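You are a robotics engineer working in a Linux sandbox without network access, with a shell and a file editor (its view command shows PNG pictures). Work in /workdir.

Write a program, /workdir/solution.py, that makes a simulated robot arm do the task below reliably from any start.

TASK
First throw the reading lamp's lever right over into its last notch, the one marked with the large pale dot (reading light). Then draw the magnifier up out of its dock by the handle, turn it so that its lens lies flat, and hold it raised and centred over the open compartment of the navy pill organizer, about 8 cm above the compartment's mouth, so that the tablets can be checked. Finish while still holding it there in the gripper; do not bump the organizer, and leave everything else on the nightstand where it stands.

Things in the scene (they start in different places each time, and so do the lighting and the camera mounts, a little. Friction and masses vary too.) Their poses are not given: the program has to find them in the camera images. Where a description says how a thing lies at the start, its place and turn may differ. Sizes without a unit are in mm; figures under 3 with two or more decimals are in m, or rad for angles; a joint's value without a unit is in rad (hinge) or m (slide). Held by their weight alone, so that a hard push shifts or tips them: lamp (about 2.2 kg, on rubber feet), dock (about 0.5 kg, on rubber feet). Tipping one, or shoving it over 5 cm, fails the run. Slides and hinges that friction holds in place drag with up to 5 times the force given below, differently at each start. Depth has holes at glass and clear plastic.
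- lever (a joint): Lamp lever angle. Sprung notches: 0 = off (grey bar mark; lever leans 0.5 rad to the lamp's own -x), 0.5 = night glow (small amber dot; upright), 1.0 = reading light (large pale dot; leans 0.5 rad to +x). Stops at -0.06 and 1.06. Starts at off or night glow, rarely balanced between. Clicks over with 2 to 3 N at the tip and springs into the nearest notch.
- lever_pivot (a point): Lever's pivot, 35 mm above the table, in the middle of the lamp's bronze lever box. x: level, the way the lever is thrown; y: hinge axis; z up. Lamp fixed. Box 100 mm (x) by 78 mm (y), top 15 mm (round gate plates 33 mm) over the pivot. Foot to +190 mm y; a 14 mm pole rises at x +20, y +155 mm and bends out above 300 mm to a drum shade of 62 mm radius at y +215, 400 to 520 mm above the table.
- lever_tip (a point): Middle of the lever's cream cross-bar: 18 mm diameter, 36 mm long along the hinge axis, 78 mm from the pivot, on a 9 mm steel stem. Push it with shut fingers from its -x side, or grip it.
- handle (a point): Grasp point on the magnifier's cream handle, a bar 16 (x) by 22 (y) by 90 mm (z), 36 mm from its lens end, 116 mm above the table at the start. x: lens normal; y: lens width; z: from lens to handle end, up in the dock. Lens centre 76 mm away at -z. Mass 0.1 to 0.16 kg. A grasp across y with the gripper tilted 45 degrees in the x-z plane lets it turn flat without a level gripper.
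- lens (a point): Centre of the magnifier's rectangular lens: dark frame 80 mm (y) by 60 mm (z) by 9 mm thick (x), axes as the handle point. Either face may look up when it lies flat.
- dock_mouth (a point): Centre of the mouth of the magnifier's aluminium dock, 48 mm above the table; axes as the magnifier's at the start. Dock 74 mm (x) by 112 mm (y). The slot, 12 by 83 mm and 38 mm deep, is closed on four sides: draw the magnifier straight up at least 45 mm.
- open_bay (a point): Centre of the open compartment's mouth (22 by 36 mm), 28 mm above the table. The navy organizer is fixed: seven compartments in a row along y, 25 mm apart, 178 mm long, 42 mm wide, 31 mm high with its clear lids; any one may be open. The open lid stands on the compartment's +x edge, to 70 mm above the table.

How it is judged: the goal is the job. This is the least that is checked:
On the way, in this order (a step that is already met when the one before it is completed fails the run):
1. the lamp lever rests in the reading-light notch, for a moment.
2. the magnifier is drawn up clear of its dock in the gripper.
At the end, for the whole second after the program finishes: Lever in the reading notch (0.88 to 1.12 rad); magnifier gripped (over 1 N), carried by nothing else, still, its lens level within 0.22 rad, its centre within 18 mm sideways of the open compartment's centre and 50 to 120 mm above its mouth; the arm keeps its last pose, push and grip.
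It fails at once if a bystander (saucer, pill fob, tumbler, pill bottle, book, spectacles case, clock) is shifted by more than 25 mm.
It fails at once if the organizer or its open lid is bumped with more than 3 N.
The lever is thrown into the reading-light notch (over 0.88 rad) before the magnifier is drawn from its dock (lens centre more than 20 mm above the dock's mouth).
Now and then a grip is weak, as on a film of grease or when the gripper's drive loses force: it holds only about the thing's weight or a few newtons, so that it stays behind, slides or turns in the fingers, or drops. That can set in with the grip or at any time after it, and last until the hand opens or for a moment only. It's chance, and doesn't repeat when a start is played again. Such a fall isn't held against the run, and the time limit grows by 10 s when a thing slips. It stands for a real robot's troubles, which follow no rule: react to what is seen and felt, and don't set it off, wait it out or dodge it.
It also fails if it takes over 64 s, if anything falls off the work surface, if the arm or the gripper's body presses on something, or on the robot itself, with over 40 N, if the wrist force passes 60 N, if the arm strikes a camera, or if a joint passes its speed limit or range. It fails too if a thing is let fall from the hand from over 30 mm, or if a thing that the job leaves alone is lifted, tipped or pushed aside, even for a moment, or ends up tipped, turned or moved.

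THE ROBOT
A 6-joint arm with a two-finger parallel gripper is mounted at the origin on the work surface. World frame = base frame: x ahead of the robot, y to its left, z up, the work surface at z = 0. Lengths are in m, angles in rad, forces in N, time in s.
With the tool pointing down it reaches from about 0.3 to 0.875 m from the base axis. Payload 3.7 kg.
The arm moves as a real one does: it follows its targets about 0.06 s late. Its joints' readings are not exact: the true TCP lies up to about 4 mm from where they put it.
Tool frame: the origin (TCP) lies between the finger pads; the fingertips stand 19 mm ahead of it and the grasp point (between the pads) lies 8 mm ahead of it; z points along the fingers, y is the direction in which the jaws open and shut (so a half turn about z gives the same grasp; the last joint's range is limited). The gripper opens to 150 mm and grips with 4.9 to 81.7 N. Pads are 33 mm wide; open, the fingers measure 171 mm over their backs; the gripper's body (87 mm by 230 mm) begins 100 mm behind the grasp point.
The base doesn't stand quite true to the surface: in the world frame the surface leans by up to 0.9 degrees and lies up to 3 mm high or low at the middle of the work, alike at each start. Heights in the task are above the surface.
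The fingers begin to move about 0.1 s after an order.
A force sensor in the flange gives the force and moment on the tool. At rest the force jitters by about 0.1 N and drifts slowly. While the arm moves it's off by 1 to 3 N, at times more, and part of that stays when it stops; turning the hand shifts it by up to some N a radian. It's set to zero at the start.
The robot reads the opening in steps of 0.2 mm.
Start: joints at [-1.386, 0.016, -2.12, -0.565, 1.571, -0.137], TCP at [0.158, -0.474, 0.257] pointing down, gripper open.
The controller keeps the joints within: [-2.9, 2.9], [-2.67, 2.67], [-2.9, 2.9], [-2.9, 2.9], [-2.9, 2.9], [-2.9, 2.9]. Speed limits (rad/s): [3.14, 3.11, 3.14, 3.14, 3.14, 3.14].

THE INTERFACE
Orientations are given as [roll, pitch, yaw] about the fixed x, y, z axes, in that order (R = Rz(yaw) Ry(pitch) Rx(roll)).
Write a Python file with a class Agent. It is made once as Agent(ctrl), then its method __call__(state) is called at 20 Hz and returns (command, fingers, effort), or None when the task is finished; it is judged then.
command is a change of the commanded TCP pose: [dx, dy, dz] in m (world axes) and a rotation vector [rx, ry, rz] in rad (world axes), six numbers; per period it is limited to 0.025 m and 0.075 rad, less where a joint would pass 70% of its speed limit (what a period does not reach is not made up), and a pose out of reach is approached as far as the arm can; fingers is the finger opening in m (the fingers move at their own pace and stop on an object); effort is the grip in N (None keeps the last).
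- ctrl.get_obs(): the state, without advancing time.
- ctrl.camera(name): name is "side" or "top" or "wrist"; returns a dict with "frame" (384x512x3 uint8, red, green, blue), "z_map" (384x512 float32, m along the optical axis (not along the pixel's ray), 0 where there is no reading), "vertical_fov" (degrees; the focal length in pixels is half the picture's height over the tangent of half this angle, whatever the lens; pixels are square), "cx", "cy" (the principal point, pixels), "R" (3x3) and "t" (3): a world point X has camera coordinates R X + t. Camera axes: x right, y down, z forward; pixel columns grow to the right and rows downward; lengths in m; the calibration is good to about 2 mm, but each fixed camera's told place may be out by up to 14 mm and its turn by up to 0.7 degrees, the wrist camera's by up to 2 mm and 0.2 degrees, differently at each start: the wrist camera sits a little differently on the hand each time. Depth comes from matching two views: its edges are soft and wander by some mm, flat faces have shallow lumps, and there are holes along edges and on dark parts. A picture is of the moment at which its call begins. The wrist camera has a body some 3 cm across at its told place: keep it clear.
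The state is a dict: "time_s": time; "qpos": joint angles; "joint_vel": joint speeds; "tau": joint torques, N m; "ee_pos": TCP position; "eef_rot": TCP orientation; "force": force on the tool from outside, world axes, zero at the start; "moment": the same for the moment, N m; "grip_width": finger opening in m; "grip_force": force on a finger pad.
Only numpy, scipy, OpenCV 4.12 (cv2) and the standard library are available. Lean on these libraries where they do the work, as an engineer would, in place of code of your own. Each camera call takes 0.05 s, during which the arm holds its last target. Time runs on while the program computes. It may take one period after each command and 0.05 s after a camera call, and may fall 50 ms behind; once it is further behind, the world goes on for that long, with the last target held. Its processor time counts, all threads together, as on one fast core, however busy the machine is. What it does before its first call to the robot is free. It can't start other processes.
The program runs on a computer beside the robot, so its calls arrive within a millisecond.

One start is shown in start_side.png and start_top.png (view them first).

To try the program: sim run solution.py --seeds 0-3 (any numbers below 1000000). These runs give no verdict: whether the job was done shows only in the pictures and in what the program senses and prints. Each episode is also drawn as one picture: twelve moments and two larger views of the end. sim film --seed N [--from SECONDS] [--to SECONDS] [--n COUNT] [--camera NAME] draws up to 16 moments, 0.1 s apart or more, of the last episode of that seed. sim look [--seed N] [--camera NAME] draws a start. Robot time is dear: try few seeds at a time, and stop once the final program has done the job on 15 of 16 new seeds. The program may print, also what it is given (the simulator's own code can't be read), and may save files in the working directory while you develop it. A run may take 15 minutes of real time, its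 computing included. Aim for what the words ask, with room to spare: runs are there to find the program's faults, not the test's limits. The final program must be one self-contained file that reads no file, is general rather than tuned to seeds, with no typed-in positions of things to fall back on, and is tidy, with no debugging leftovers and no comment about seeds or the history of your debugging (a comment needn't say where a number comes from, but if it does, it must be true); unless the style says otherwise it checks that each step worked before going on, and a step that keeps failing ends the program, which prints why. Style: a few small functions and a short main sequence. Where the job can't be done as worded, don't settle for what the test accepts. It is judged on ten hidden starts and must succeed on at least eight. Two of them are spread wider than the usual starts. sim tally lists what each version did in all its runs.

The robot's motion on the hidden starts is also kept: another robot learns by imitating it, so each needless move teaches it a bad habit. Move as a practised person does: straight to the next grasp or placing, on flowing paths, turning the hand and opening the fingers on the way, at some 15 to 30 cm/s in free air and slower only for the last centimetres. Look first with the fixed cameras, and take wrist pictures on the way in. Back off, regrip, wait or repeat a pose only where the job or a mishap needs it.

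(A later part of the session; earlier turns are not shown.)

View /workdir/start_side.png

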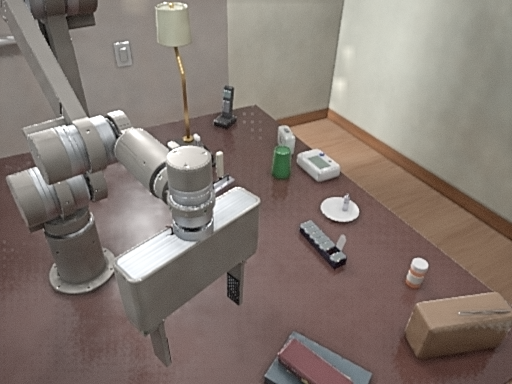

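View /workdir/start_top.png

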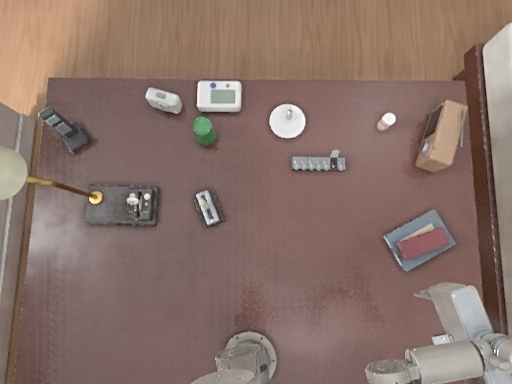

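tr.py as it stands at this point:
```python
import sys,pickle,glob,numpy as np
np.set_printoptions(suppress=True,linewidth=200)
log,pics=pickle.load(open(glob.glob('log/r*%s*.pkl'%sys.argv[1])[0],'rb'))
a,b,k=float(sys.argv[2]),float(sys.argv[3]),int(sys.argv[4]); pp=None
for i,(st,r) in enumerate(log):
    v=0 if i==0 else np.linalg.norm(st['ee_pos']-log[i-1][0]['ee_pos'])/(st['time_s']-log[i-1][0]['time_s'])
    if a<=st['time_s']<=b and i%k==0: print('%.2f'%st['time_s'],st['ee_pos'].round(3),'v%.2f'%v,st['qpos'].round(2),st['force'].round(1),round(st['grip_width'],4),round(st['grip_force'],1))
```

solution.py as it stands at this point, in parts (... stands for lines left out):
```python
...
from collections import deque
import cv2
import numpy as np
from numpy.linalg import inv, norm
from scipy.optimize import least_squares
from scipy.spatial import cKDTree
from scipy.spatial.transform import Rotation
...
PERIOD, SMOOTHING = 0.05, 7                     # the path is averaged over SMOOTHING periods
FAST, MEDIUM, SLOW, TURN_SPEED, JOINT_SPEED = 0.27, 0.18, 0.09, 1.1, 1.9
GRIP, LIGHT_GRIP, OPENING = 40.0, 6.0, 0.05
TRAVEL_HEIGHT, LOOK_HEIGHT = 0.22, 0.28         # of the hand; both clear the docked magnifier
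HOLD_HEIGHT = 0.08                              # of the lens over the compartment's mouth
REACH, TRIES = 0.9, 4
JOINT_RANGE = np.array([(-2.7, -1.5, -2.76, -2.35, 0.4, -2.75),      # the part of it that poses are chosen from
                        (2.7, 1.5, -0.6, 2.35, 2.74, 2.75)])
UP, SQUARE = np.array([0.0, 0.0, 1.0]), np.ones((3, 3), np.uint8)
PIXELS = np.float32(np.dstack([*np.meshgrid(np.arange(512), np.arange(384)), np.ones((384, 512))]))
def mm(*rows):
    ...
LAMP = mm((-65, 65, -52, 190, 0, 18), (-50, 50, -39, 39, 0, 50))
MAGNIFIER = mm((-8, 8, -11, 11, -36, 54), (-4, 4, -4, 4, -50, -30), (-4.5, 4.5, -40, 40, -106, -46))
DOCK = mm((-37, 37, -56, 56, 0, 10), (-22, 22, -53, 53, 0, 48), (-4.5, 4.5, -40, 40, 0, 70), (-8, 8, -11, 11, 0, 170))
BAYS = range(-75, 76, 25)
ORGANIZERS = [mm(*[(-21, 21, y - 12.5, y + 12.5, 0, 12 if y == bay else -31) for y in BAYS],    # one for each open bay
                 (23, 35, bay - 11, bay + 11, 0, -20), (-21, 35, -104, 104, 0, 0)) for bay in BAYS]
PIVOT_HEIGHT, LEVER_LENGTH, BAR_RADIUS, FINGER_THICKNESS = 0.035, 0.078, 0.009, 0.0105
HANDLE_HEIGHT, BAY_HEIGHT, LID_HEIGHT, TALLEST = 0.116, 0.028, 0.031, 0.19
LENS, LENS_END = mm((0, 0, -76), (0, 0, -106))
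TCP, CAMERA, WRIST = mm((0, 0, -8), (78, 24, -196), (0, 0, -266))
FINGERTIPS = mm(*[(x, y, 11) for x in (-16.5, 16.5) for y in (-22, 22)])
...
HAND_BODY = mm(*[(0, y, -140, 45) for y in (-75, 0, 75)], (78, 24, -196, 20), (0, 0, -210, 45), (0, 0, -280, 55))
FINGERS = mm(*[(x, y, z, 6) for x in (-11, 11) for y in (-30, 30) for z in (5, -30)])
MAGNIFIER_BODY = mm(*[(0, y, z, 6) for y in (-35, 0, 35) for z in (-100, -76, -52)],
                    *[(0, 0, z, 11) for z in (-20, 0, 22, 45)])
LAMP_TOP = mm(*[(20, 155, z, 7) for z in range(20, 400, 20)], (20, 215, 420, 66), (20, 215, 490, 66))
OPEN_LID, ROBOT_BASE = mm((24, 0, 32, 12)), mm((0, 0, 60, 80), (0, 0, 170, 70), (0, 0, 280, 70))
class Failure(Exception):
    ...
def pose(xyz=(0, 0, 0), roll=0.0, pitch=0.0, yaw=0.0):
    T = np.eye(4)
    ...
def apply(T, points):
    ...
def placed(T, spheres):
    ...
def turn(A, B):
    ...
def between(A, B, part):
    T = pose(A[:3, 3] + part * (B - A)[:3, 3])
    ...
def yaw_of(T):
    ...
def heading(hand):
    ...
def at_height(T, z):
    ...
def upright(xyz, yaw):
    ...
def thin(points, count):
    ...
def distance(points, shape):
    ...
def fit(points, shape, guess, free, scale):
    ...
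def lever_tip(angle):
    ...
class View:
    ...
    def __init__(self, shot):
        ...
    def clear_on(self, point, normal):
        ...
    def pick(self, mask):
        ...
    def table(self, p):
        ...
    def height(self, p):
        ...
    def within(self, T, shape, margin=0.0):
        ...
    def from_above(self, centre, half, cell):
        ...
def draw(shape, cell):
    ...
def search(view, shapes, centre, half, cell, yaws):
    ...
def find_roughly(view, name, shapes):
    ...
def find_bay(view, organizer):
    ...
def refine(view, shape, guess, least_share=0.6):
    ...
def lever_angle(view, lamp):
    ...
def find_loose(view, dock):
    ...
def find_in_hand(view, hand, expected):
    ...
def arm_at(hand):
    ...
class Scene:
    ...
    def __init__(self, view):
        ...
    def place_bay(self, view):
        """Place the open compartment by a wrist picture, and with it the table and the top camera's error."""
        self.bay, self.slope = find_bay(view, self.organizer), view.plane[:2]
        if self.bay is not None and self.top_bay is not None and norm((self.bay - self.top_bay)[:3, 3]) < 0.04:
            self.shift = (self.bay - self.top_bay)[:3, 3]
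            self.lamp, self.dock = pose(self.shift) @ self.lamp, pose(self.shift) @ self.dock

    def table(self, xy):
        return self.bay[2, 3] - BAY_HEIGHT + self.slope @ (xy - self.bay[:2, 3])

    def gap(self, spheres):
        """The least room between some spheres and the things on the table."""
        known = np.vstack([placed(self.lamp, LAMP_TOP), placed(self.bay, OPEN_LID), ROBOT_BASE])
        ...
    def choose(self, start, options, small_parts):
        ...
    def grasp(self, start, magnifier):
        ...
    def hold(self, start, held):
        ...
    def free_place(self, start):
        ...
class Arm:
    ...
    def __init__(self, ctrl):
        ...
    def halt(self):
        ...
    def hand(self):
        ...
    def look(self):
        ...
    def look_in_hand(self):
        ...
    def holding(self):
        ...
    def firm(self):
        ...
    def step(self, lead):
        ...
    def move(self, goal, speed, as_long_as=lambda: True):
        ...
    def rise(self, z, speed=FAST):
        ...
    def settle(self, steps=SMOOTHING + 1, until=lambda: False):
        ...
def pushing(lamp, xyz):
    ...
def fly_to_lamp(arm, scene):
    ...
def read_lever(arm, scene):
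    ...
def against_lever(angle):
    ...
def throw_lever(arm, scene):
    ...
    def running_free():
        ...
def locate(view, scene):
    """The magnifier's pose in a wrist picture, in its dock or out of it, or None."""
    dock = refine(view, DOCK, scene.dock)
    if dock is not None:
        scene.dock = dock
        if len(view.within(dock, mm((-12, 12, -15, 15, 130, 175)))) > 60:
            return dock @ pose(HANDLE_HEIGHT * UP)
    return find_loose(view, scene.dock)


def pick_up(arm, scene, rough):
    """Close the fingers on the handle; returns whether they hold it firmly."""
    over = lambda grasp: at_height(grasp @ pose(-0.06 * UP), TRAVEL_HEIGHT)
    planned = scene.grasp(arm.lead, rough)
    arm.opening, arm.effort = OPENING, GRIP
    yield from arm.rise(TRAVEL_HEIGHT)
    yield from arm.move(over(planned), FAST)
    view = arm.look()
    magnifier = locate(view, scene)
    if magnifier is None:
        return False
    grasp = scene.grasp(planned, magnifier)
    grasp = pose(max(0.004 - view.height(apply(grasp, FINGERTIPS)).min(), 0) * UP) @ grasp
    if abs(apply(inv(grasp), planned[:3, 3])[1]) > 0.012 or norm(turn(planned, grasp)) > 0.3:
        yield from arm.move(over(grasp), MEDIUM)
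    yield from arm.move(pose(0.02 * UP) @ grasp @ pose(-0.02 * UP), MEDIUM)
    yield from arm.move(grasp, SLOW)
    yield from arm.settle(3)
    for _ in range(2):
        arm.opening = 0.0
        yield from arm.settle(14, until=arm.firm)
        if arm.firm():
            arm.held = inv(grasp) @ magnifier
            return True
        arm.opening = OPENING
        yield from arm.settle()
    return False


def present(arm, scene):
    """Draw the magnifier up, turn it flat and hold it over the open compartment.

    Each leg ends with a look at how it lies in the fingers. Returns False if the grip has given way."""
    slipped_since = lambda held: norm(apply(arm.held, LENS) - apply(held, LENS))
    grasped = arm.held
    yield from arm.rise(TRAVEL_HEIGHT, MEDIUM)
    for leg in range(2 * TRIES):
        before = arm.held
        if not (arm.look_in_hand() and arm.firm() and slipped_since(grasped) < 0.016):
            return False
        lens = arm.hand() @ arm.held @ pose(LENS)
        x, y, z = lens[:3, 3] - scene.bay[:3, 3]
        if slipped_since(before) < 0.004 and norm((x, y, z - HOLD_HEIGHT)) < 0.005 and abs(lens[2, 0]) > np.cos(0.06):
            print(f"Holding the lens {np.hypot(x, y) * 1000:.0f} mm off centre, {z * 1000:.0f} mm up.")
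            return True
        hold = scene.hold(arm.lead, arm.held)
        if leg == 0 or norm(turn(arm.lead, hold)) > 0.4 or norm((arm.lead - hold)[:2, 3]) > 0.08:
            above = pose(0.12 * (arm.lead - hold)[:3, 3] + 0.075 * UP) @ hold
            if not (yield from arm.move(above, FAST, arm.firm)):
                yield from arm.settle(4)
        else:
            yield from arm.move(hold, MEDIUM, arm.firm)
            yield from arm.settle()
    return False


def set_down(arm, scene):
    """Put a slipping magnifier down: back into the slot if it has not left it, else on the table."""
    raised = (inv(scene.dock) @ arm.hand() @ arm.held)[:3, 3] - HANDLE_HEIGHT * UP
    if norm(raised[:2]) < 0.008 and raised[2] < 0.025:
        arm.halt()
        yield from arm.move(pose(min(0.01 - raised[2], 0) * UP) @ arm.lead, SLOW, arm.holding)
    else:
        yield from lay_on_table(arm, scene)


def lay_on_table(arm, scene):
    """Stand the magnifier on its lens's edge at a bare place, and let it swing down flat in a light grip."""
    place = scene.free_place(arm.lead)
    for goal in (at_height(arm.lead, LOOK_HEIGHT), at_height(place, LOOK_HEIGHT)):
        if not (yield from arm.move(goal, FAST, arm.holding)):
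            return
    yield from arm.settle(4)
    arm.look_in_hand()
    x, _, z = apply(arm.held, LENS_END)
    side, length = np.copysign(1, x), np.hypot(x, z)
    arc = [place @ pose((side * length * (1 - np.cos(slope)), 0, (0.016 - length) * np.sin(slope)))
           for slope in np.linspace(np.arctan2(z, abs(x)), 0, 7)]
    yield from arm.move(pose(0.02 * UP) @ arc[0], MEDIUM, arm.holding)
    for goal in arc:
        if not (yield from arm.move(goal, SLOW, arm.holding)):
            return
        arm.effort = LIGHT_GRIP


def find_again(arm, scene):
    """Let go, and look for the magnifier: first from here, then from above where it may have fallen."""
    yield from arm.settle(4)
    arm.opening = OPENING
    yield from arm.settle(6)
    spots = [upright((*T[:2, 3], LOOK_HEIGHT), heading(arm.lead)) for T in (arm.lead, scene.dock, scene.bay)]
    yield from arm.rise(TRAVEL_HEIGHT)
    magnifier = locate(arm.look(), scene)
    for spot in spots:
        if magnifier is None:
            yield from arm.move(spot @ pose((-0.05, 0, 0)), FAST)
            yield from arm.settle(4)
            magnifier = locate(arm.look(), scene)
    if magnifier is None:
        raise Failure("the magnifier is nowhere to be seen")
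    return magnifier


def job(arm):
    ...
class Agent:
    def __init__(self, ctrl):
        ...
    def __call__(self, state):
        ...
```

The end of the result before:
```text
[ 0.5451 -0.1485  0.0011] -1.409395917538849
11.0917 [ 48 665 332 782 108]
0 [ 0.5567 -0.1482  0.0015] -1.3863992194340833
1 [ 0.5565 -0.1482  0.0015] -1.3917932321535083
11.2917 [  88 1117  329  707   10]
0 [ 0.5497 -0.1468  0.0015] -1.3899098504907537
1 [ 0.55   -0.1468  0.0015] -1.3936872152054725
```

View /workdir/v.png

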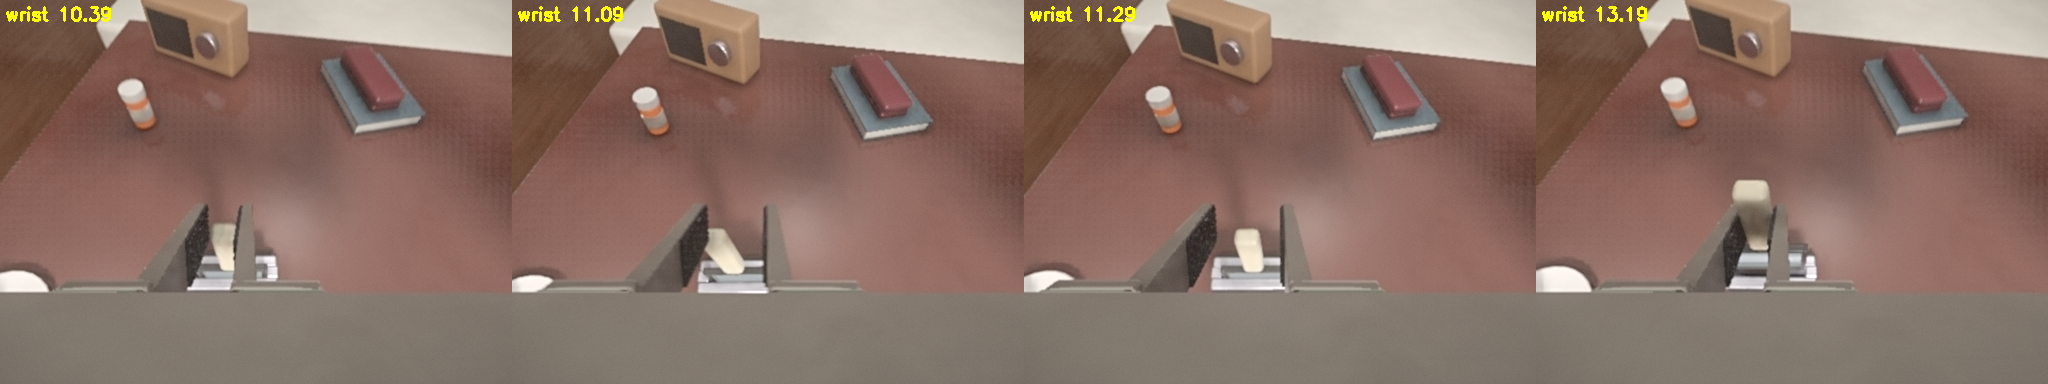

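```bash
cd /workdir; python3 tr.py 6626 9.7 11.6 1; sim film --seed 100 --from 10.2 --to 11.7 --n 16 --camera wrist
```

View /workdir/pics/part_3_100.png

```text
9.74 [ 0.544 -0.143  0.123] v0.00 [-0.06  0.73 -2.33 -1.7   0.81  1.26] [-1.3  1.6  2.8] 0.0308 0.0
9.79 [ 0.544 -0.143  0.123] v0.00 [-0.06  0.73 -2.33 -1.7   0.81  1.26] [0.6 2.3 2.8] 0.0221 1.5
9.84 [ 0.544 -0.143  0.123] v0.00 [-0.06  0.73 -2.33 -1.7   0.81  1.26] [-1.4  1.8  2.7] 0.0219 40.0
9.89 [ 0.544 -0.143  0.124] v0.00 [-0.06  0.73 -2.33 -1.7   0.81  1.26] [-1.3  1.2  1.7] 0.0219 4.9
9.94 [ 0.544 -0.143  0.124] v0.01 [-0.06  0.72 -2.33 -1.7   0.81  1.26] [-1.   1.8  1.3] 0.0219 4.9
9.99 [ 0.544 -0.143  0.126] v0.04 [-0.06  0.72 -2.33 -1.69  0.81  1.26] [-1.   1.3  2.2] 0.0232 0.0
10.04 [ 0.544 -0.143  0.13 ] v0.08 [-0.06  0.7  -2.33 -1.68  0.81  1.26] [-1.2  1.1  1.8] 0.0237 0.0
10.09 [ 0.544 -0.143  0.136] v0.11 [-0.06  0.68 -2.33 -1.66  0.81  1.26] [-1.4  1.7  1.8] 0.0239 0.0
10.14 [ 0.544 -0.143  0.142] v0.14 [-0.06  0.66 -2.33 -1.64  0.81  1.26] [-1.6  1.2  1. ] 0.0239 0.0
10.19 [ 0.544 -0.143  0.15 ] v0.16 [-0.06  0.64 -2.33 -1.61  0.81  1.26] [-1.6  2.   1.1] 0.0241 0.0
10.24 [ 0.544 -0.143  0.159] v0.18 [-0.06  0.61 -2.33 -1.58  0.81  1.26] [-1.4  2.   1.2] 0.0241 0.0
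10.29 [ 0.544 -0.143  0.169] v0.20 [-0.06  0.57 -2.33 -1.55  0.81  1.26] [-0.4  2.3  1.1] 0.0241 0.0
10.34 [ 0.544 -0.143  0.179] v0.20 [-0.06  0.54 -2.32 -1.51  0.81  1.26] [-2.1  1.3  1.9] 0.0241 0.0
10.39 [ 0.544 -0.143  0.189] v0.20 [-0.06  0.51 -2.32 -1.48  0.81  1.26] [-1.5  1.   2.9] 0.0241 0.0
10.49 [ 0.546 -0.143  0.204] v0.15 [-0.06  0.48 -2.31 -1.45  0.81  1.26] [-0.6  0.9  5.4] 0.013 0.0
10.54 [ 0.545 -0.143  0.203] v0.01 [-0.06  0.48 -2.31 -1.45  0.81  1.26] [-0.5  1.2  3.5] 0.0054 0.0
10.59 [ 0.545 -0.143  0.201] v0.05 [-0.06  0.48 -2.31 -1.44  0.81  1.26] [-0.9  1.3  3.2] 0.002 0.0
10.64 [ 0.544 -0.143  0.199] v0.05 [-0.06  0.48 -2.31 -1.44  0.81  1.26] [-0.9  2.   2.1] 0.0007 0.0
10.69 [ 0.544 -0.143  0.197] v0.03 [-0.06  0.49 -2.31 -1.44  0.81  1.26] [-1.1  1.4  2.4] 0.0004 0.0
10.74 [ 0.544 -0.143  0.197] v0.01 [-0.06  0.49 -2.31 -1.44  0.81  1.26] [-0.9  1.4  3.3] 0.0004 0.4
10.79 [ 0.544 -0.143  0.197] v0.00 [-0.06  0.49 -2.31 -1.44  0.81  1.26] [-0.5  1.2  4.5] 0.0004 0.7
10.84 [ 0.544 -0.143  0.197] v0.00 [-0.06  0.49 -2.31 -1.44  0.81  1.26] [-1.1  0.9  4.6] 0.0043 0.7
10.89 [ 0.544 -0.143  0.197] v0.00 [-0.06  0.49 -2.31 -1.44  0.81  1.26] [-2.7  1.4  8.1] 0.0113 2.4
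10.94 [ 0.544 -0.144  0.198] v0.01 [-0.06  0.49 -2.31 -1.44  0.81  1.26] [-3.4  1.2 12.7] 0.0195 4.6
10.99 [ 0.544 -0.144  0.198] v0.01 [-0.06  0.49 -2.31 -1.44  0.8   1.26] [-3.9  1.4 15.5] 0.0282 6.1
11.04 [ 0.544 -0.144  0.199] v0.01 [-0.06  0.49 -2.31 -1.44  0.8   1.26] [-5.   1.  15.3] 0.0371 6.0
11.09 [ 0.544 -0.144  0.2  ] v0.02 [-0.06  0.48 -2.31 -1.44  0.8   1.26] [-3.5  1.2 10.6] 0.0449 3.7
11.19 [ 0.543 -0.143  0.202] v0.03 [-0.06  0.47 -2.31 -1.42  0.81  1.26] [-0.5  1.   2.1] 0.0495 0.0
11.24 [ 0.543 -0.142  0.204] v0.05 [-0.06  0.46 -2.31 -1.4   0.81  1.27] [-1.   0.6  1.8] 0.0497 0.0
11.29 [ 0.543 -0.138  0.207] v0.10 [-0.05  0.45 -2.3  -1.38  0.81  1.27] [-1.4  1.   1.2] 0.0499 0.0
11.39 [ 0.545 -0.131  0.216] v0.12 [-0.04  0.42 -2.3  -1.35  0.81  1.28] [-0.2 -0.1  3.6] 0.0499 0.0
11.44 [ 0.545 -0.127  0.217] v0.08 [-0.03  0.41 -2.29 -1.33  0.8   1.29] [-0.6  0.5  2.6] 0.0499 0.0
11.49 [ 0.546 -0.122  0.218] v0.10 [-0.02  0.41 -2.29 -1.31  0.8   1.3 ] [-0.2  1.4  3.2] 0.0499 0.0
11.54 [ 0.547 -0.117  0.219] v0.10 [-0.01  0.41 -2.29 -1.31  0.8   1.31] [-0.7  3.   4.4] 0.0499 0.0
11.59 [ 0.548 -0.112  0.216] v0.10 [-0.    0.41 -2.29 -1.32  0.8   1.32] [-0.7  2.1  4.3] 0.0499 0.0
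picture: /workdir/pics/part_3_100.png
```

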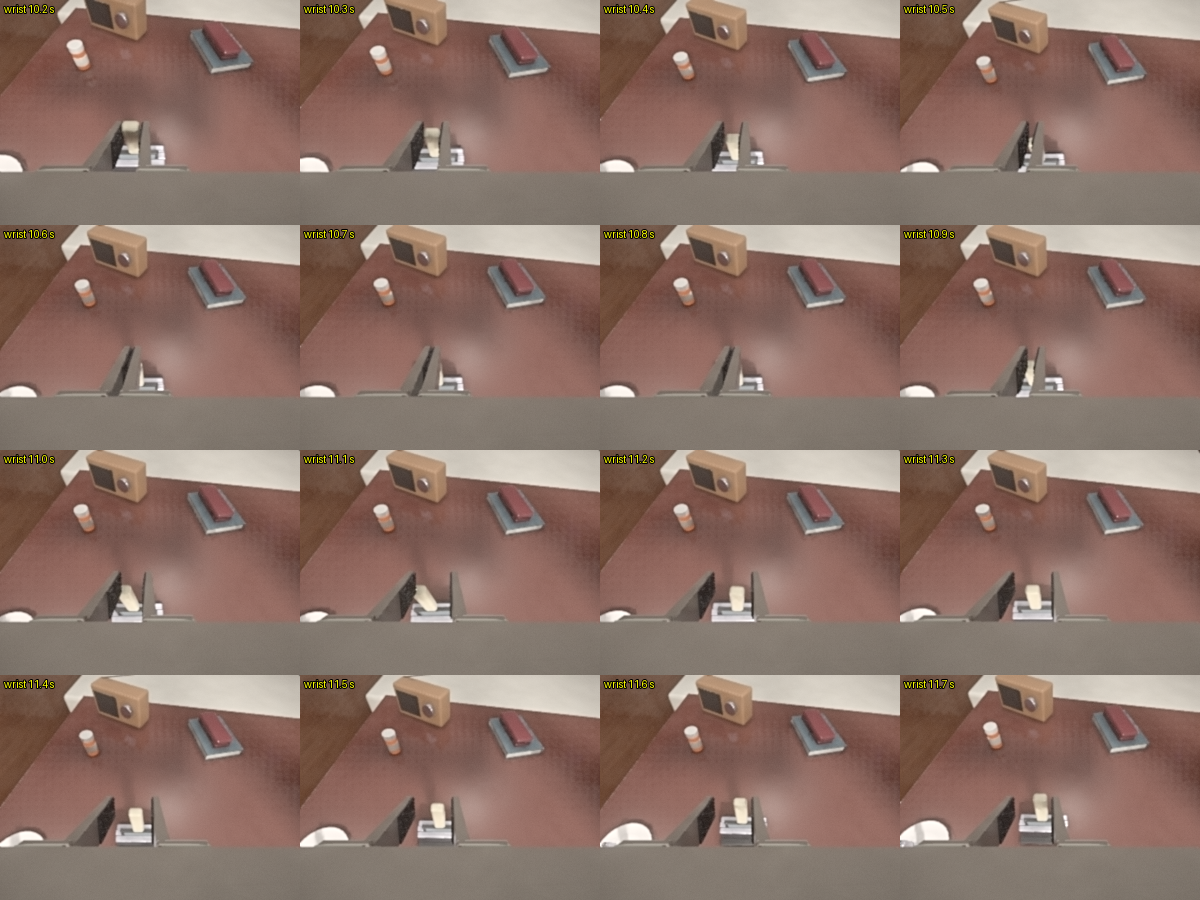

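```bash
cd /workdir; python3 - <<'E'
s=open('solution.py').read()
def rep(a,b,n=1):
    global s
    assert s.count(a)==n,(a,s.count(a))
    s=s.replace(a,b)
def span(a,b,new):
    global s
    i=s.index(a); j=s.index(b,i); s=s[:i]+new+s[j:]
span("def set_down","def lay_on_table","")
rep('''        arm.effort = LIGHT_GRIP

''','''        arm.effort = LIGHT_GRIP
    yield from arm.settle(4)

''')
rep('''    yield from arm.settle(4)
    arm.opening = OPENING
    yield from arm.settle(6)''','''    arm.opening = OPENING
    yield from arm.settle(6)''')
span("def job(","class Agent",'''def recover(arm, scene):
    """After a slip, get the magnifier out of the fingers without a fall; returns where it then is."""
    if norm((arm.hand() @ arm.held - scene.docked())[:3, 3]) < 0.015:
        print("The magnifier stayed in its dock; taking a new grip.")
        arm.opening = OPENING
        yield from arm.settle(4)
        return scene.docked()
    print("The magnifier slipped; taking a new grip.")
    yield from lay_on_table(arm, scene)
    return (yield from find_again(arm, scene))


def job(arm):
    scene = Scene(View(arm.ctrl.camera("top")))
    yield from fly_to_lamp(arm, scene)
    yield from throw_lever(arm, scene)
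    magnifier = scene.docked()
    for _ in range(TRIES):
        if not (yield from pick_up(arm, scene, magnifier)):
            magnifier = yield from find_again(arm, scene)
        elif not (yield from present(arm, scene)):
            magnifier = yield from recover(arm, scene)
        else:
            return
    raise Failure("the magnifier cannot be kept in a firm grip")


''')
rep("return dock @ pose(HANDLE_HEIGHT * UP)","return scene.docked()")
rep('''    def table(self, xy):''','''    def docked(self):
        """The magnifier's pose when it stands in the dock."""
        return self.dock @ pose(HANDLE_HEIGHT * UP)

    def table(self, xy):''')
open('solution.py','w').write(s)
E
sim run inj_stay.py --seeds 100,105 | grep -v -E " (find_bay|hold) |stalls|before/after"
```

```text
seed 100: ran (16.53 s, 0.18 s of it while the program computed)
  peaks (forces smoothed over 0.04 s; joint_speed as a share of its limit): {'wrist_N': 3.84, 'joint_speed': 0.36}
  printed:
    0.00 refine [ 0.5419 -0.1668 -0.0046] z[0. 0. 1.] yaw -1.46  (19ms)
    4.73 refine [0.4991 0.4464 0.0111] z[0. 0. 1.] yaw -0.18  (19ms)
    4.73 lever_angle 0.53  (0ms)
    6.28 refine [0.4987 0.4474 0.0112] z[0. 0. 1.] yaw -0.20  (16ms)
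    6.28 lever_angle 1.00  (0ms)
    The lever stands at 1.00 rad.
    6.28 grasp [ 0.5456 -0.1487  0.1201] z[ 0.08 -0.7  -0.71] yaw -1.46 gap 0.145 q [-0.06  0.68 -2.3  -1.58  0.8   1.34] (3ms)
    8.48 refine [ 0.5466 -0.1483  0.0014] z[0. 0. 1.] yaw -1.42  (19ms)
    8.48 grasp [ 0.5466 -0.1483  0.1174] z[ 0.11 -0.7  -0.71] yaw -1.42 gap 0.142 q [-0.06  0.72 -2.32 -1.68  0.81  1.27] (3ms)
    10.38 find_in_hand  ang -0.805 slide 0.0661 lens [ 0.5466 -0.1465  0.0413] lvl 1.552 (19ms)
    The magnifier stayed in its dock; taking a new grip.
    10.63 grasp [ 0.5466 -0.1483  0.1174] z[ 0.11 -0.7  -0.71] yaw -1.42 gap 0.142 q [-0.06  0.72 -2.32 -1.68  0.81  1.27] (2ms)
    10.78 refine [ 0.5487 -0.1482  0.0015] z[0. 0. 1.] yaw -1.41  (27ms)
    10.78 grasp [ 0.5487 -0.1482  0.1175] z[ 0.11 -0.7  -0.71] yaw -1.41 gap 0.143 q [-0.06  0.72 -2.32 -1.69  0.81  1.27] (8ms)
    12.68 find_in_hand  ang -0.799 slide -0.0002 lens [ 0.5485 -0.1474  0.1076] lvl 1.558 (20ms)
    14.13 find_in_hand  ang -0.802 slide -0.0002 lens [0.4973 0.0376 0.1896] lvl 0.225 (20ms)
    15.08 find_in_hand  ang -0.800 slide -0.0003 lens [0.4836 0.0766 0.114 ] lvl 0.003 (16ms)
    Holding the lens 1 mm off centre, 80 mm up.
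    log 1799218041_9102
    15.08 refine [ 0.4918  0.4289 -0.0006] z[0. 0. 1.] yaw -0.17  (12ms)
    15.08 refine [ 0.4911  0.4276 -0.0005] z[0. 0. 1.] yaw -0.16  (15ms)
seed 105: ran (16.71 s, 0.26 s of it while the program computed)
  peaks (forces smoothed over 0.04 s; joint_speed as a share of its limit): {'wrist_N': 4.33, 'joint_speed': 0.37}
  printed:
    0.00 refine [ 0.5435 -0.291  -0.0102] z[0. 0. 1.] yaw 1.53  (20ms)
    4.20 refine [0.5777 0.3203 0.0094] z[0. 0. 1.] yaw 0.18  (15ms)
    4.20 lever_angle 0.04  (4ms)
    6.20 refine [0.5803 0.3209 0.0094] z[0. 0. 1.] yaw 0.20  (13ms)
    6.20 lever_angle 0.95  (0ms)
    The lever stands at 0.95 rad.
    6.20 grasp [ 0.5291 -0.3122  0.1134] z[-0.03 -0.71 -0.71] yaw -1.62 gap 0.184 q [-0.35  0.8  -2.2  -1.72  0.83  1.15] (3ms)
    8.55 refine [ 0.5326 -0.3108  0.0006] z[0. 0. 1.] yaw 1.51  (15ms)
    8.55 grasp [ 0.5326 -0.3108  0.1166] z[-0.05 -0.71 -0.71] yaw -1.63 gap 0.187 q [-0.34  0.78 -2.19 -1.67  0.82  1.18] (3ms)
    10.45 find_in_hand  ang -0.804 slide 0.0663 lens [ 0.5328 -0.3093  0.0408] lvl 1.553 (24ms)
    The magnifier stayed in its dock; taking a new grip.
    10.70 grasp [ 0.5326 -0.3108  0.1166] z[-0.05 -0.71 -0.71] yaw -1.63 gap 0.187 q [-0.34  0.78 -2.19 -1.67  0.82  1.18] (1ms)
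    10.85 refine [ 0.5319 -0.3104  0.0007] z[0. 0. 1.] yaw 1.54  (11ms)
    10.85 grasp [ 0.5319 -0.3104  0.1167] z[-0.02 -0.71 -0.71] yaw -1.61 gap 0.184 q [-0.35  0.8  -2.2  -1.72  0.83  1.14] (3ms)
    12.75 find_in_hand  ang -0.797 slide -0.0001 lens [ 0.5317 -0.3096  0.1069] lvl 1.559 (15ms)
    14.20 find_in_hand  ang -0.796 slide -0.0003 lens [0.4512 0.0152 0.188 ] lvl 0.229 (27ms)
    15.20 find_in_hand  ang -0.797 slide -0.0003 lens [0.4231 0.1004 0.1138] lvl 0.001 (15ms)
    Holding the lens 1 mm off centre, 80 mm up.
    log 1799218042_9103
    15.20 refine [0.5986 0.3422 0.0038] z[0. 0. 1.] yaw 0.21  (19ms)
    15.20 refine [0.598  0.3405 0.0036] z[0. 0. 1.] yaw 0.20  (11ms)
seed 100 drawn, picture: /workdir/pics/film_55_100.png
seed 105 drawn, picture: /workdir/pics/film_55_105.png
2 run
```

```bash
cd /workdir; awk 'length>120{print NR": "length}' solution.py; md5sum solution.py; sim run solution.py --seeds 200-207
```

```text
ca2724a8daceac15a584dc0e1a0a44f4  solution.py
seed 200: ran (21.42 s, 0.47 s of it while the program computed)
  peaks (forces smoothed over 0.04 s; joint_speed as a share of its limit): {'wrist_N': 4.47, 'joint_speed': 0.55}
  printed:
    The lever stands at 0.14 rad.
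    The lever stands at 0.96 rad.
    The magnifier slipped; taking a new grip.
    Holding the lens 1 mm off centre, 80 mm up.
seed 201: ran (12.47 s, 0.42 s of it while the program computed)
  peaks (forces smoothed over 0.04 s; joint_speed as a share of its limit): {'wrist_N': 4.15, 'joint_speed': 0.42}
  printed:
    The lever stands at 0.99 rad.
    Holding the lens 0 mm off centre, 79 mm up.
seed 202: ran (13.83 s, 0.48 s of it while the program computed)
  peaks (forces smoothed over 0.04 s; joint_speed as a share of its limit): {'wrist_N': 4.56, 'joint_speed': 0.38}
  printed:
    The lever stands at 1.03 rad.
    Holding the lens 1 mm off centre, 81 mm up.
seed 203: ran (14.57 s, 0.47 s of it while the program computed)
  peaks (forces smoothed over 0.04 s; joint_speed as a share of its limit): {'wrist_N': 4.05, 'joint_speed': 0.37}
  printed:
    The lever stands at 1.02 rad.
    Holding the lens 1 mm off centre, 80 mm up.
seed 204: ran (14.4 s, 0.2 s of it while the program computed)
  peaks (forces smoothed over 0.04 s; joint_speed as a share of its limit): {'wrist_N': 3.07, 'joint_speed': 0.55}
  printed:
    The lever stands at 1.00 rad.
    Holding the lens 1 mm off centre, 80 mm up.
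seed 205: ran (17.48 s, 0.18 s of it while the program computed)
  peaks (forces smoothed over 0.04 s; joint_speed as a share of its limit): {'wrist_N': 5.65, 'joint_speed': 0.58}
  printed:
    The lever stands at 1.00 rad.
    The magnifier slipped; taking a new grip.
    Holding the lens 0 mm off centre, 80 mm up.
seed 206: ran (12.7 s, 0.25 s of it while the program computed)
  peaks (forces smoothed over 0.04 s; joint_speed as a share of its limit): {'wrist_N': 4.53, 'joint_speed': 0.46}
  printed:
    The lever stands at 1.03 rad.
    Holding the lens 1 mm off centre, 80 mm up.
seed 207: ran (13.86 s, 0.21 s of it while the program computed)
  peaks (forces smoothed over 0.04 s; joint_speed as a share of its limit): {'wrist_N': 3.76, 'joint_speed': 0.42}
  printed:
    The lever stands at 0.99 rad.
    Holding the lens 1 mm off centre, 80 mm up.
seed 200 drawn, picture: /workdir/pics/film_63_200.png
seed 201 drawn, picture: /workdir/pics/film_63_201.png
seed 202 drawn, picture: /workdir/pics/film_63_202.png
seed 203 drawn, picture: /workdir/pics/film_63_203.png
seed 204 drawn, picture: /workdir/pics/film_63_204.png
seed 205 drawn, picture: /workdir/pics/film_63_205.png
seed 206 drawn, picture: /workdir/pics/film_63_206.png
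seed 207 drawn, picture: /workdir/pics/film_63_207.png
8 run
```

```bash
cd /workdir; sim film --seed 200 --from 3.8 --to 8.6 --n 16 --camera wrist; sim film --seed 200 --from 11 --to 18 --n 16 --camera side; sim film --seed 205 --from 8.5 --to 14 --n 16 --camera wrist; sim tally | tail -2
```

View /workdir/pics/part_4_200.png

View /workdir/pics/part_5_200.png

View /workdir/pics/part_6_205.png

```text
picture: /workdir/pics/part_4_200.png
picture: /workdir/pics/part_5_200.png
picture: /workdir/pics/part_6_205.png
version 16, inj_drop2.py: 1 runs, on seeds 104; peak wrist force 4 N, highest fall 35 mm, largest shift of a thing to be left alone 0 mm
version 17, solution.py as it stands: 8 runs, on seeds 200-207; peak wrist force 6 N, highest fall 1 mm, largest shift of a thing to be left alone 0 mm
```

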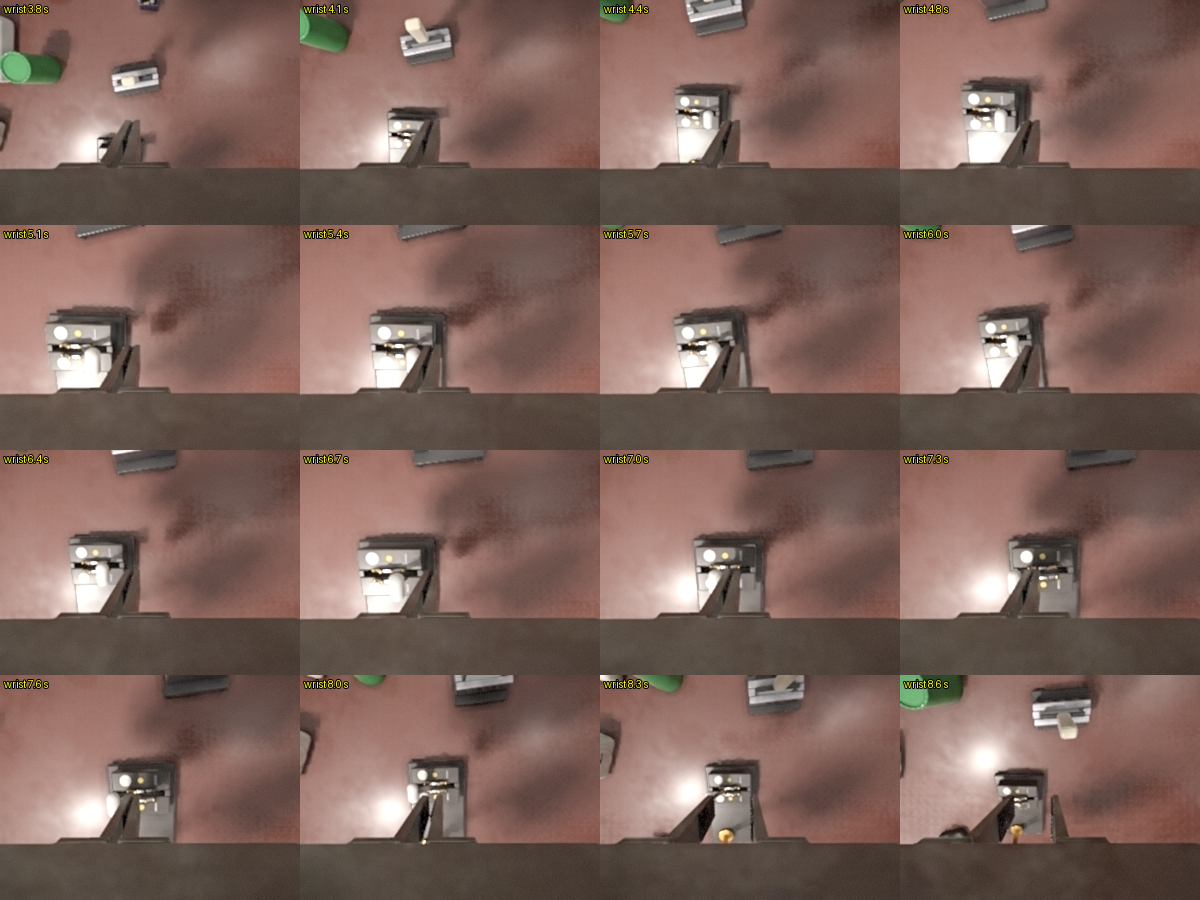

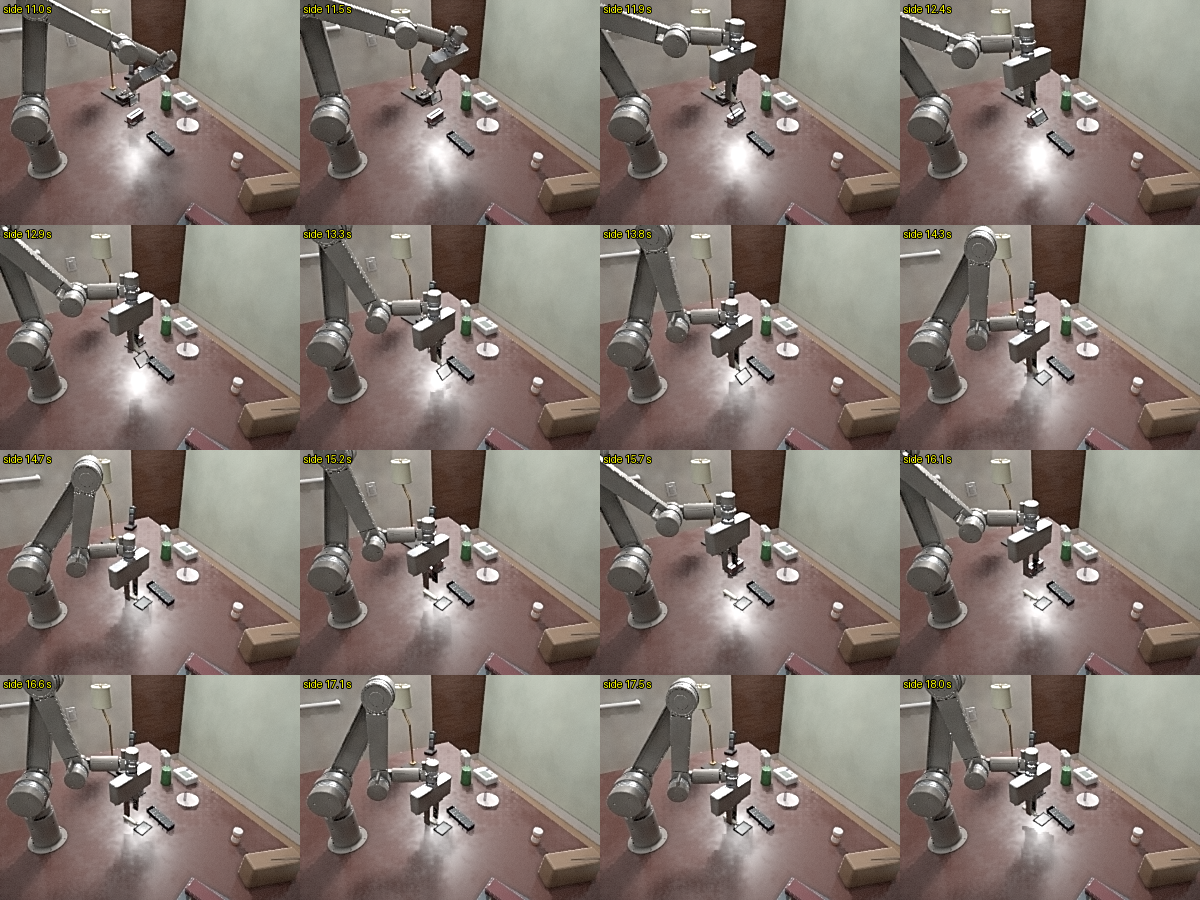

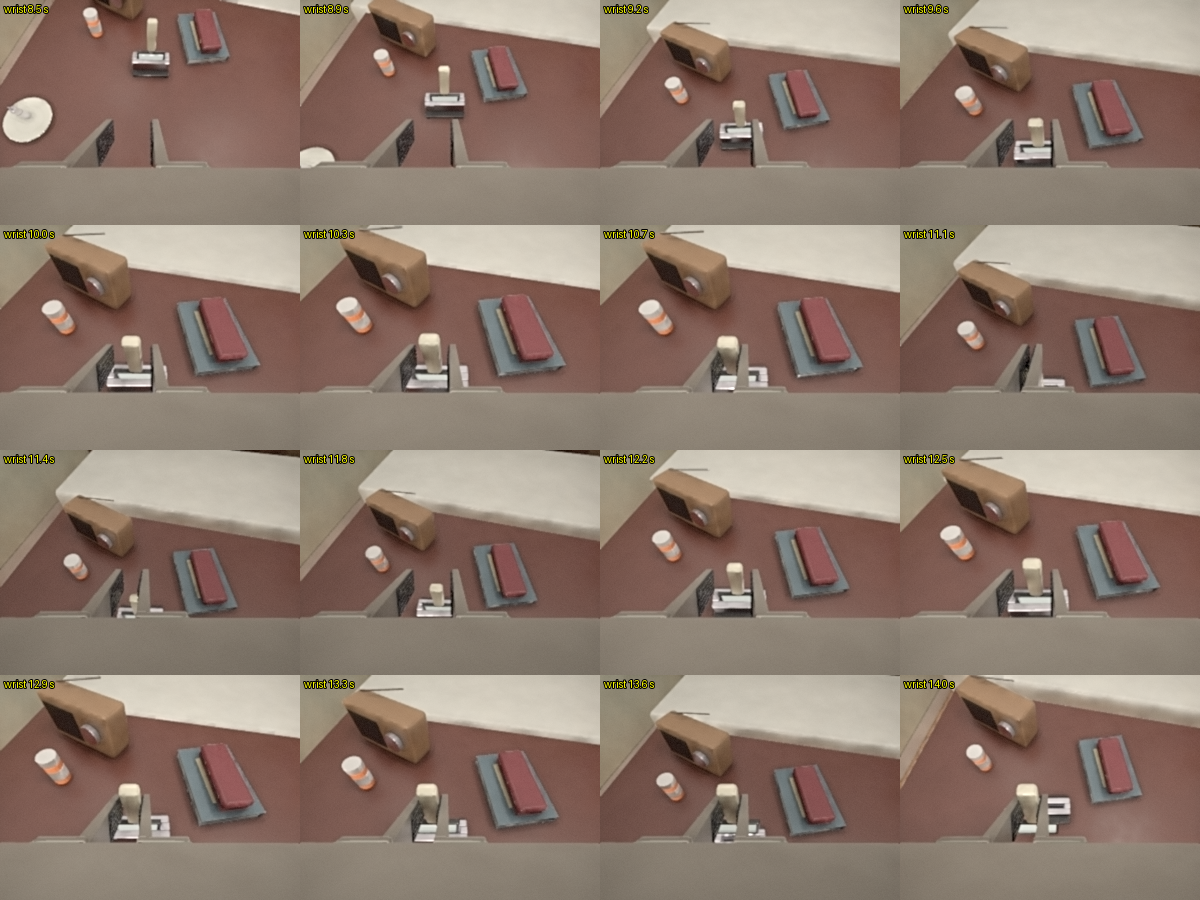

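```bash
cd /workdir; cat > lev.py <<'E'
import sys,importlib.util,numpy as np
sp=importlib.util.spec_from_file_location('sol','/workdir/solution.py'); S=importlib.util.module_from_spec(sp); sp.loader.exec_module(S)
np.set_printoptions(precision=1,suppress=True,linewidth=250)
TRIALS=[(.26,.025,0),(.18,.025,0),(.18,.025,.014),(.18,-.02,0),(.26,-.02,0),(.26,.025,.014),(.26,0.005,.014),(.18,-.02,.014)]
def job(arm):
    sc=S.Scene(S.View(arm.ctrl.camera('top'))); yield from S.fly_to_lamp(arm,sc)
    def look(x):
        yield from arm.move(S.pushing(sc.lamp,(x,.02,.17)),.27); yield from arm.settle(5)
        l0=sc.lamp; a=yield from S.read_lever(arm,sc); print('  lever %.2f lamp moved'%a,(sc.lamp-l0)[:2,3]*1e3,'yaw %.3f'%(S.yaw_of(sc.lamp)-S.yaw_of(l0))); return a
    a=yield from look(-.09)
    for v,ex,y in TRIALS:
        if a>.06:
            P=[S.lever_tip(b)+(.0195,0,-.02*max(b-.5,0)) for b in np.linspace(a,0,4)]; P[0]=P[0]+.04*(P[0]-P[1])/np.linalg.norm(P[0]-P[1])
            for p in [(P[0][0],0,.15)]+P: yield from arm.move(S.pushing(sc.lamp,p),.26)
            yield from arm.settle(6); yield from arm.move(S.pushing(sc.lamp,(-.005,0,.16)),.27); a=yield from look(-.09)
        P=[S.lever_tip(b)-(.0195,-y,ex*max(.5-b,0)+.003) for b in np.linspace(a,.99,4)]; c=P[0].copy(); P[0]=P[0]+v*.18*(P[0]-P[1])/np.linalg.norm(P[0]-P[1]); F=[]
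        def rec(): F.append(np.r_[(np.linalg.inv(sc.lamp)@arm.hand())[0,3]*1e3-c[0]*1e3,arm.state['grip_force']]); return True
        for p in P: yield from arm.move(S.pushing(sc.lamp,p),v,rec)
        yield from arm.settle(6,lambda:not rec())
        F=np.array(F); F=F[F[:,0]>-8]; print('v',v,'extra',ex,'y',y,' '.join('%.0f:%.1f'%tuple(f) for f in F))
        yield from arm.move(S.pushing(sc.lamp,(0,0,.16)),.27)
        a=yield from look(-.01)
S.job=job
Agent=S.Agent
E
sim run lev.py --seeds 200,10
```

```text
seed 200: ran (35.97 s, 0.07 s of it while the program computed)
  peaks (forces smoothed over 0.04 s; joint_speed as a share of its limit): {'wrist_N': 13.08, 'joint_speed': 0.32}
  printed:
      lever -0.03 lamp moved [ 5.9 -1. ] yaw -0.063
    v 0.26 extra 0.025 y 0 2:1.6 14:1.7 26:1.1 39:0.5 51:1.3 59:2.6 67:1.1 73:0.5
      lever 0.93 lamp moved [12.   1.3] yaw 0.076
      lever 0.15 lamp moved [-13.5  -2.4] yaw -0.061
    v 0.18 extra 0.025 y 0 -4:0.0 4:1.3 14:0.0 24:0.7 34:1.1 42:1.0 50:1.0 56:0.7 61:0.2
      lever 0.94 lamp moved [8.  0.7] yaw 0.020
      lever 0.13 lamp moved [-12.3  -1.7] yaw -0.062
    v 0.18 extra 0.025 y 0.014 -4:0.0 5:0.7 14:0.4 25:0.8 34:1.1 43:1.6 51:1.5 57:0.8 62:0.3
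      lever 0.92 lamp moved [10.5  1.6] yaw 0.047
      lever 0.05 lamp moved [-12.2  -1.9] yaw -0.049
    v 0.18 extra -0.02 y 0 -5:0.0 4:7.0 14:2.6 23:1.0 32:1.0 40:3.1 48:2.1 55:0.5 61:0.8 65:0.1 68:0.8
      lever 0.99 lamp moved [3.5 0.6] yaw 0.022
      lever 0.15 lamp moved [-14.2  -1.7] yaw -0.081
    v 0.26 extra -0.02 y 0 4:2.1 18:0.6 30:3.4 41:1.1 49:0.6 55:0.2 60:0.8
      lever 1.03 lamp moved [ 0.  -0.2] yaw 0.002
      lever 0.30 lamp moved [-23.5   1.6] yaw -0.115
    v 0.26 extra 0.025 y 0.014 5:0.2 19:2.2 30:2.0 38:1.4 46:1.1
      lever 0.82 lamp moved [15.2 -2. ] yaw 0.066
      lever 0.07 lamp moved [-11.6   0.8] yaw -0.061
    v 0.26 extra 0.005 y 0.014 -6:0.0 7:2.8 21:1.1 34:1.1 45:0.9 54:0.9 61:0.3 66:0.2
      lever 0.97 lamp moved [ 1.2 -0.4] yaw 0.009
      lever 0.16 lamp moved [-13.5   1. ] yaw -0.064
    v 0.18 extra -0.02 y 0.014 -7:0.0 2:4.0 12:0.9 23:1.1 33:2.1 41:1.2 49:0.5 55:0.1 59:0.6
      lever 1.01 lamp moved [-2.3  1.1] yaw -0.024
seed 10: ran (36.89 s, 0.19 s of it while the program computed)
  peaks (forces smoothed over 0.04 s; joint_speed as a share of its limit): {'wrist_N': 10.63, 'joint_speed': 0.31}
  printed:
      lever 0.01 lamp moved [-2.1  3.1] yaw -0.017
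    v 0.26 extra 0.025 y 0 2:2.2 13:1.4 26:0.5 38:0.7 49:1.3 57:1.1 65:1.6 70:0.5
      lever 0.94 lamp moved [13.4 -2.9] yaw 0.042
      lever 0.04 lamp moved [-10.    1.5] yaw -0.037
    v 0.18 extra 0.025 y 0 -6:0.0 1:1.9 9:0.8 17:0.5 25:0.1 33:0.6 41:1.7 48:2.3 56:0.6 62:0.3 66:0.1 69:0.1
      lever 0.97 lamp moved [ 6.  -0.5] yaw 0.022
      lever 0.03 lamp moved [-9.8  0.9] yaw -0.053
    v 0.18 extra 0.025 y 0.014 -6:0.0 1:1.8 9:0.8 17:0.5 25:0.1 34:0.6 41:1.0 49:2.0 56:0.7 62:0.3 67:0.0 70:0.0
      lever 0.96 lamp moved [ 3.1 -0.4] yaw 0.015
      lever 0.04 lamp moved [-12.    1.9] yaw -0.064
    v 0.18 extra -0.02 y 0 -6:0.0 4:4.6 14:1.6 23:0.4 33:0.8 41:2.1 49:0.7 56:0.2 62:0.3 66:0.0 69:0.6
      lever 1.01 lamp moved [ 3.  -0.4] yaw 0.017
      lever 0.05 lamp moved [-12.8   3.2] yaw -0.059
    v 0.26 extra -0.02 y 0 -8:0.0 5:5.8 20:1.5 34:0.9 45:1.2 55:1.2 62:0.0 66:0.0
      lever 1.00 lamp moved [ 3.4 -0.4] yaw 0.016
      lever 0.04 lamp moved [-10.4   3. ] yaw -0.055
    v 0.26 extra 0.025 y 0.014 1:1.8 13:1.1 25:0.3 37:1.7 47:1.3 56:0.0 63:0.0 69:0.0
      lever 0.98 lamp moved [ 2.8 -0.4] yaw 0.017
      lever 0.05 lamp moved [-8.3  2.2] yaw -0.026
    v 0.26 extra 0.005 y 0.014 -0:3.9 12:2.1 25:0.3 37:1.3 47:0.8 56:0.7 63:0.0 68:0.1
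      lever 1.01 lamp moved [-0.4  0.3] yaw -0.026
      lever 0.20 lamp moved [-14.9   7.4] yaw -0.081
    v 0.18 extra -0.02 y 0.014 -7:0.0 2:2.4 12:0.0 22:0.8 32:1.5 40:1.4 47:0.4 53:0.1 57:0.4
      lever 0.99 lamp moved [1.9 0.4] yaw 0.020
seed 10 drawn, picture: /workdir/pics/film_65_10.png
seed 200 drawn, picture: /workdir/pics/film_65_200.png
2 run
```

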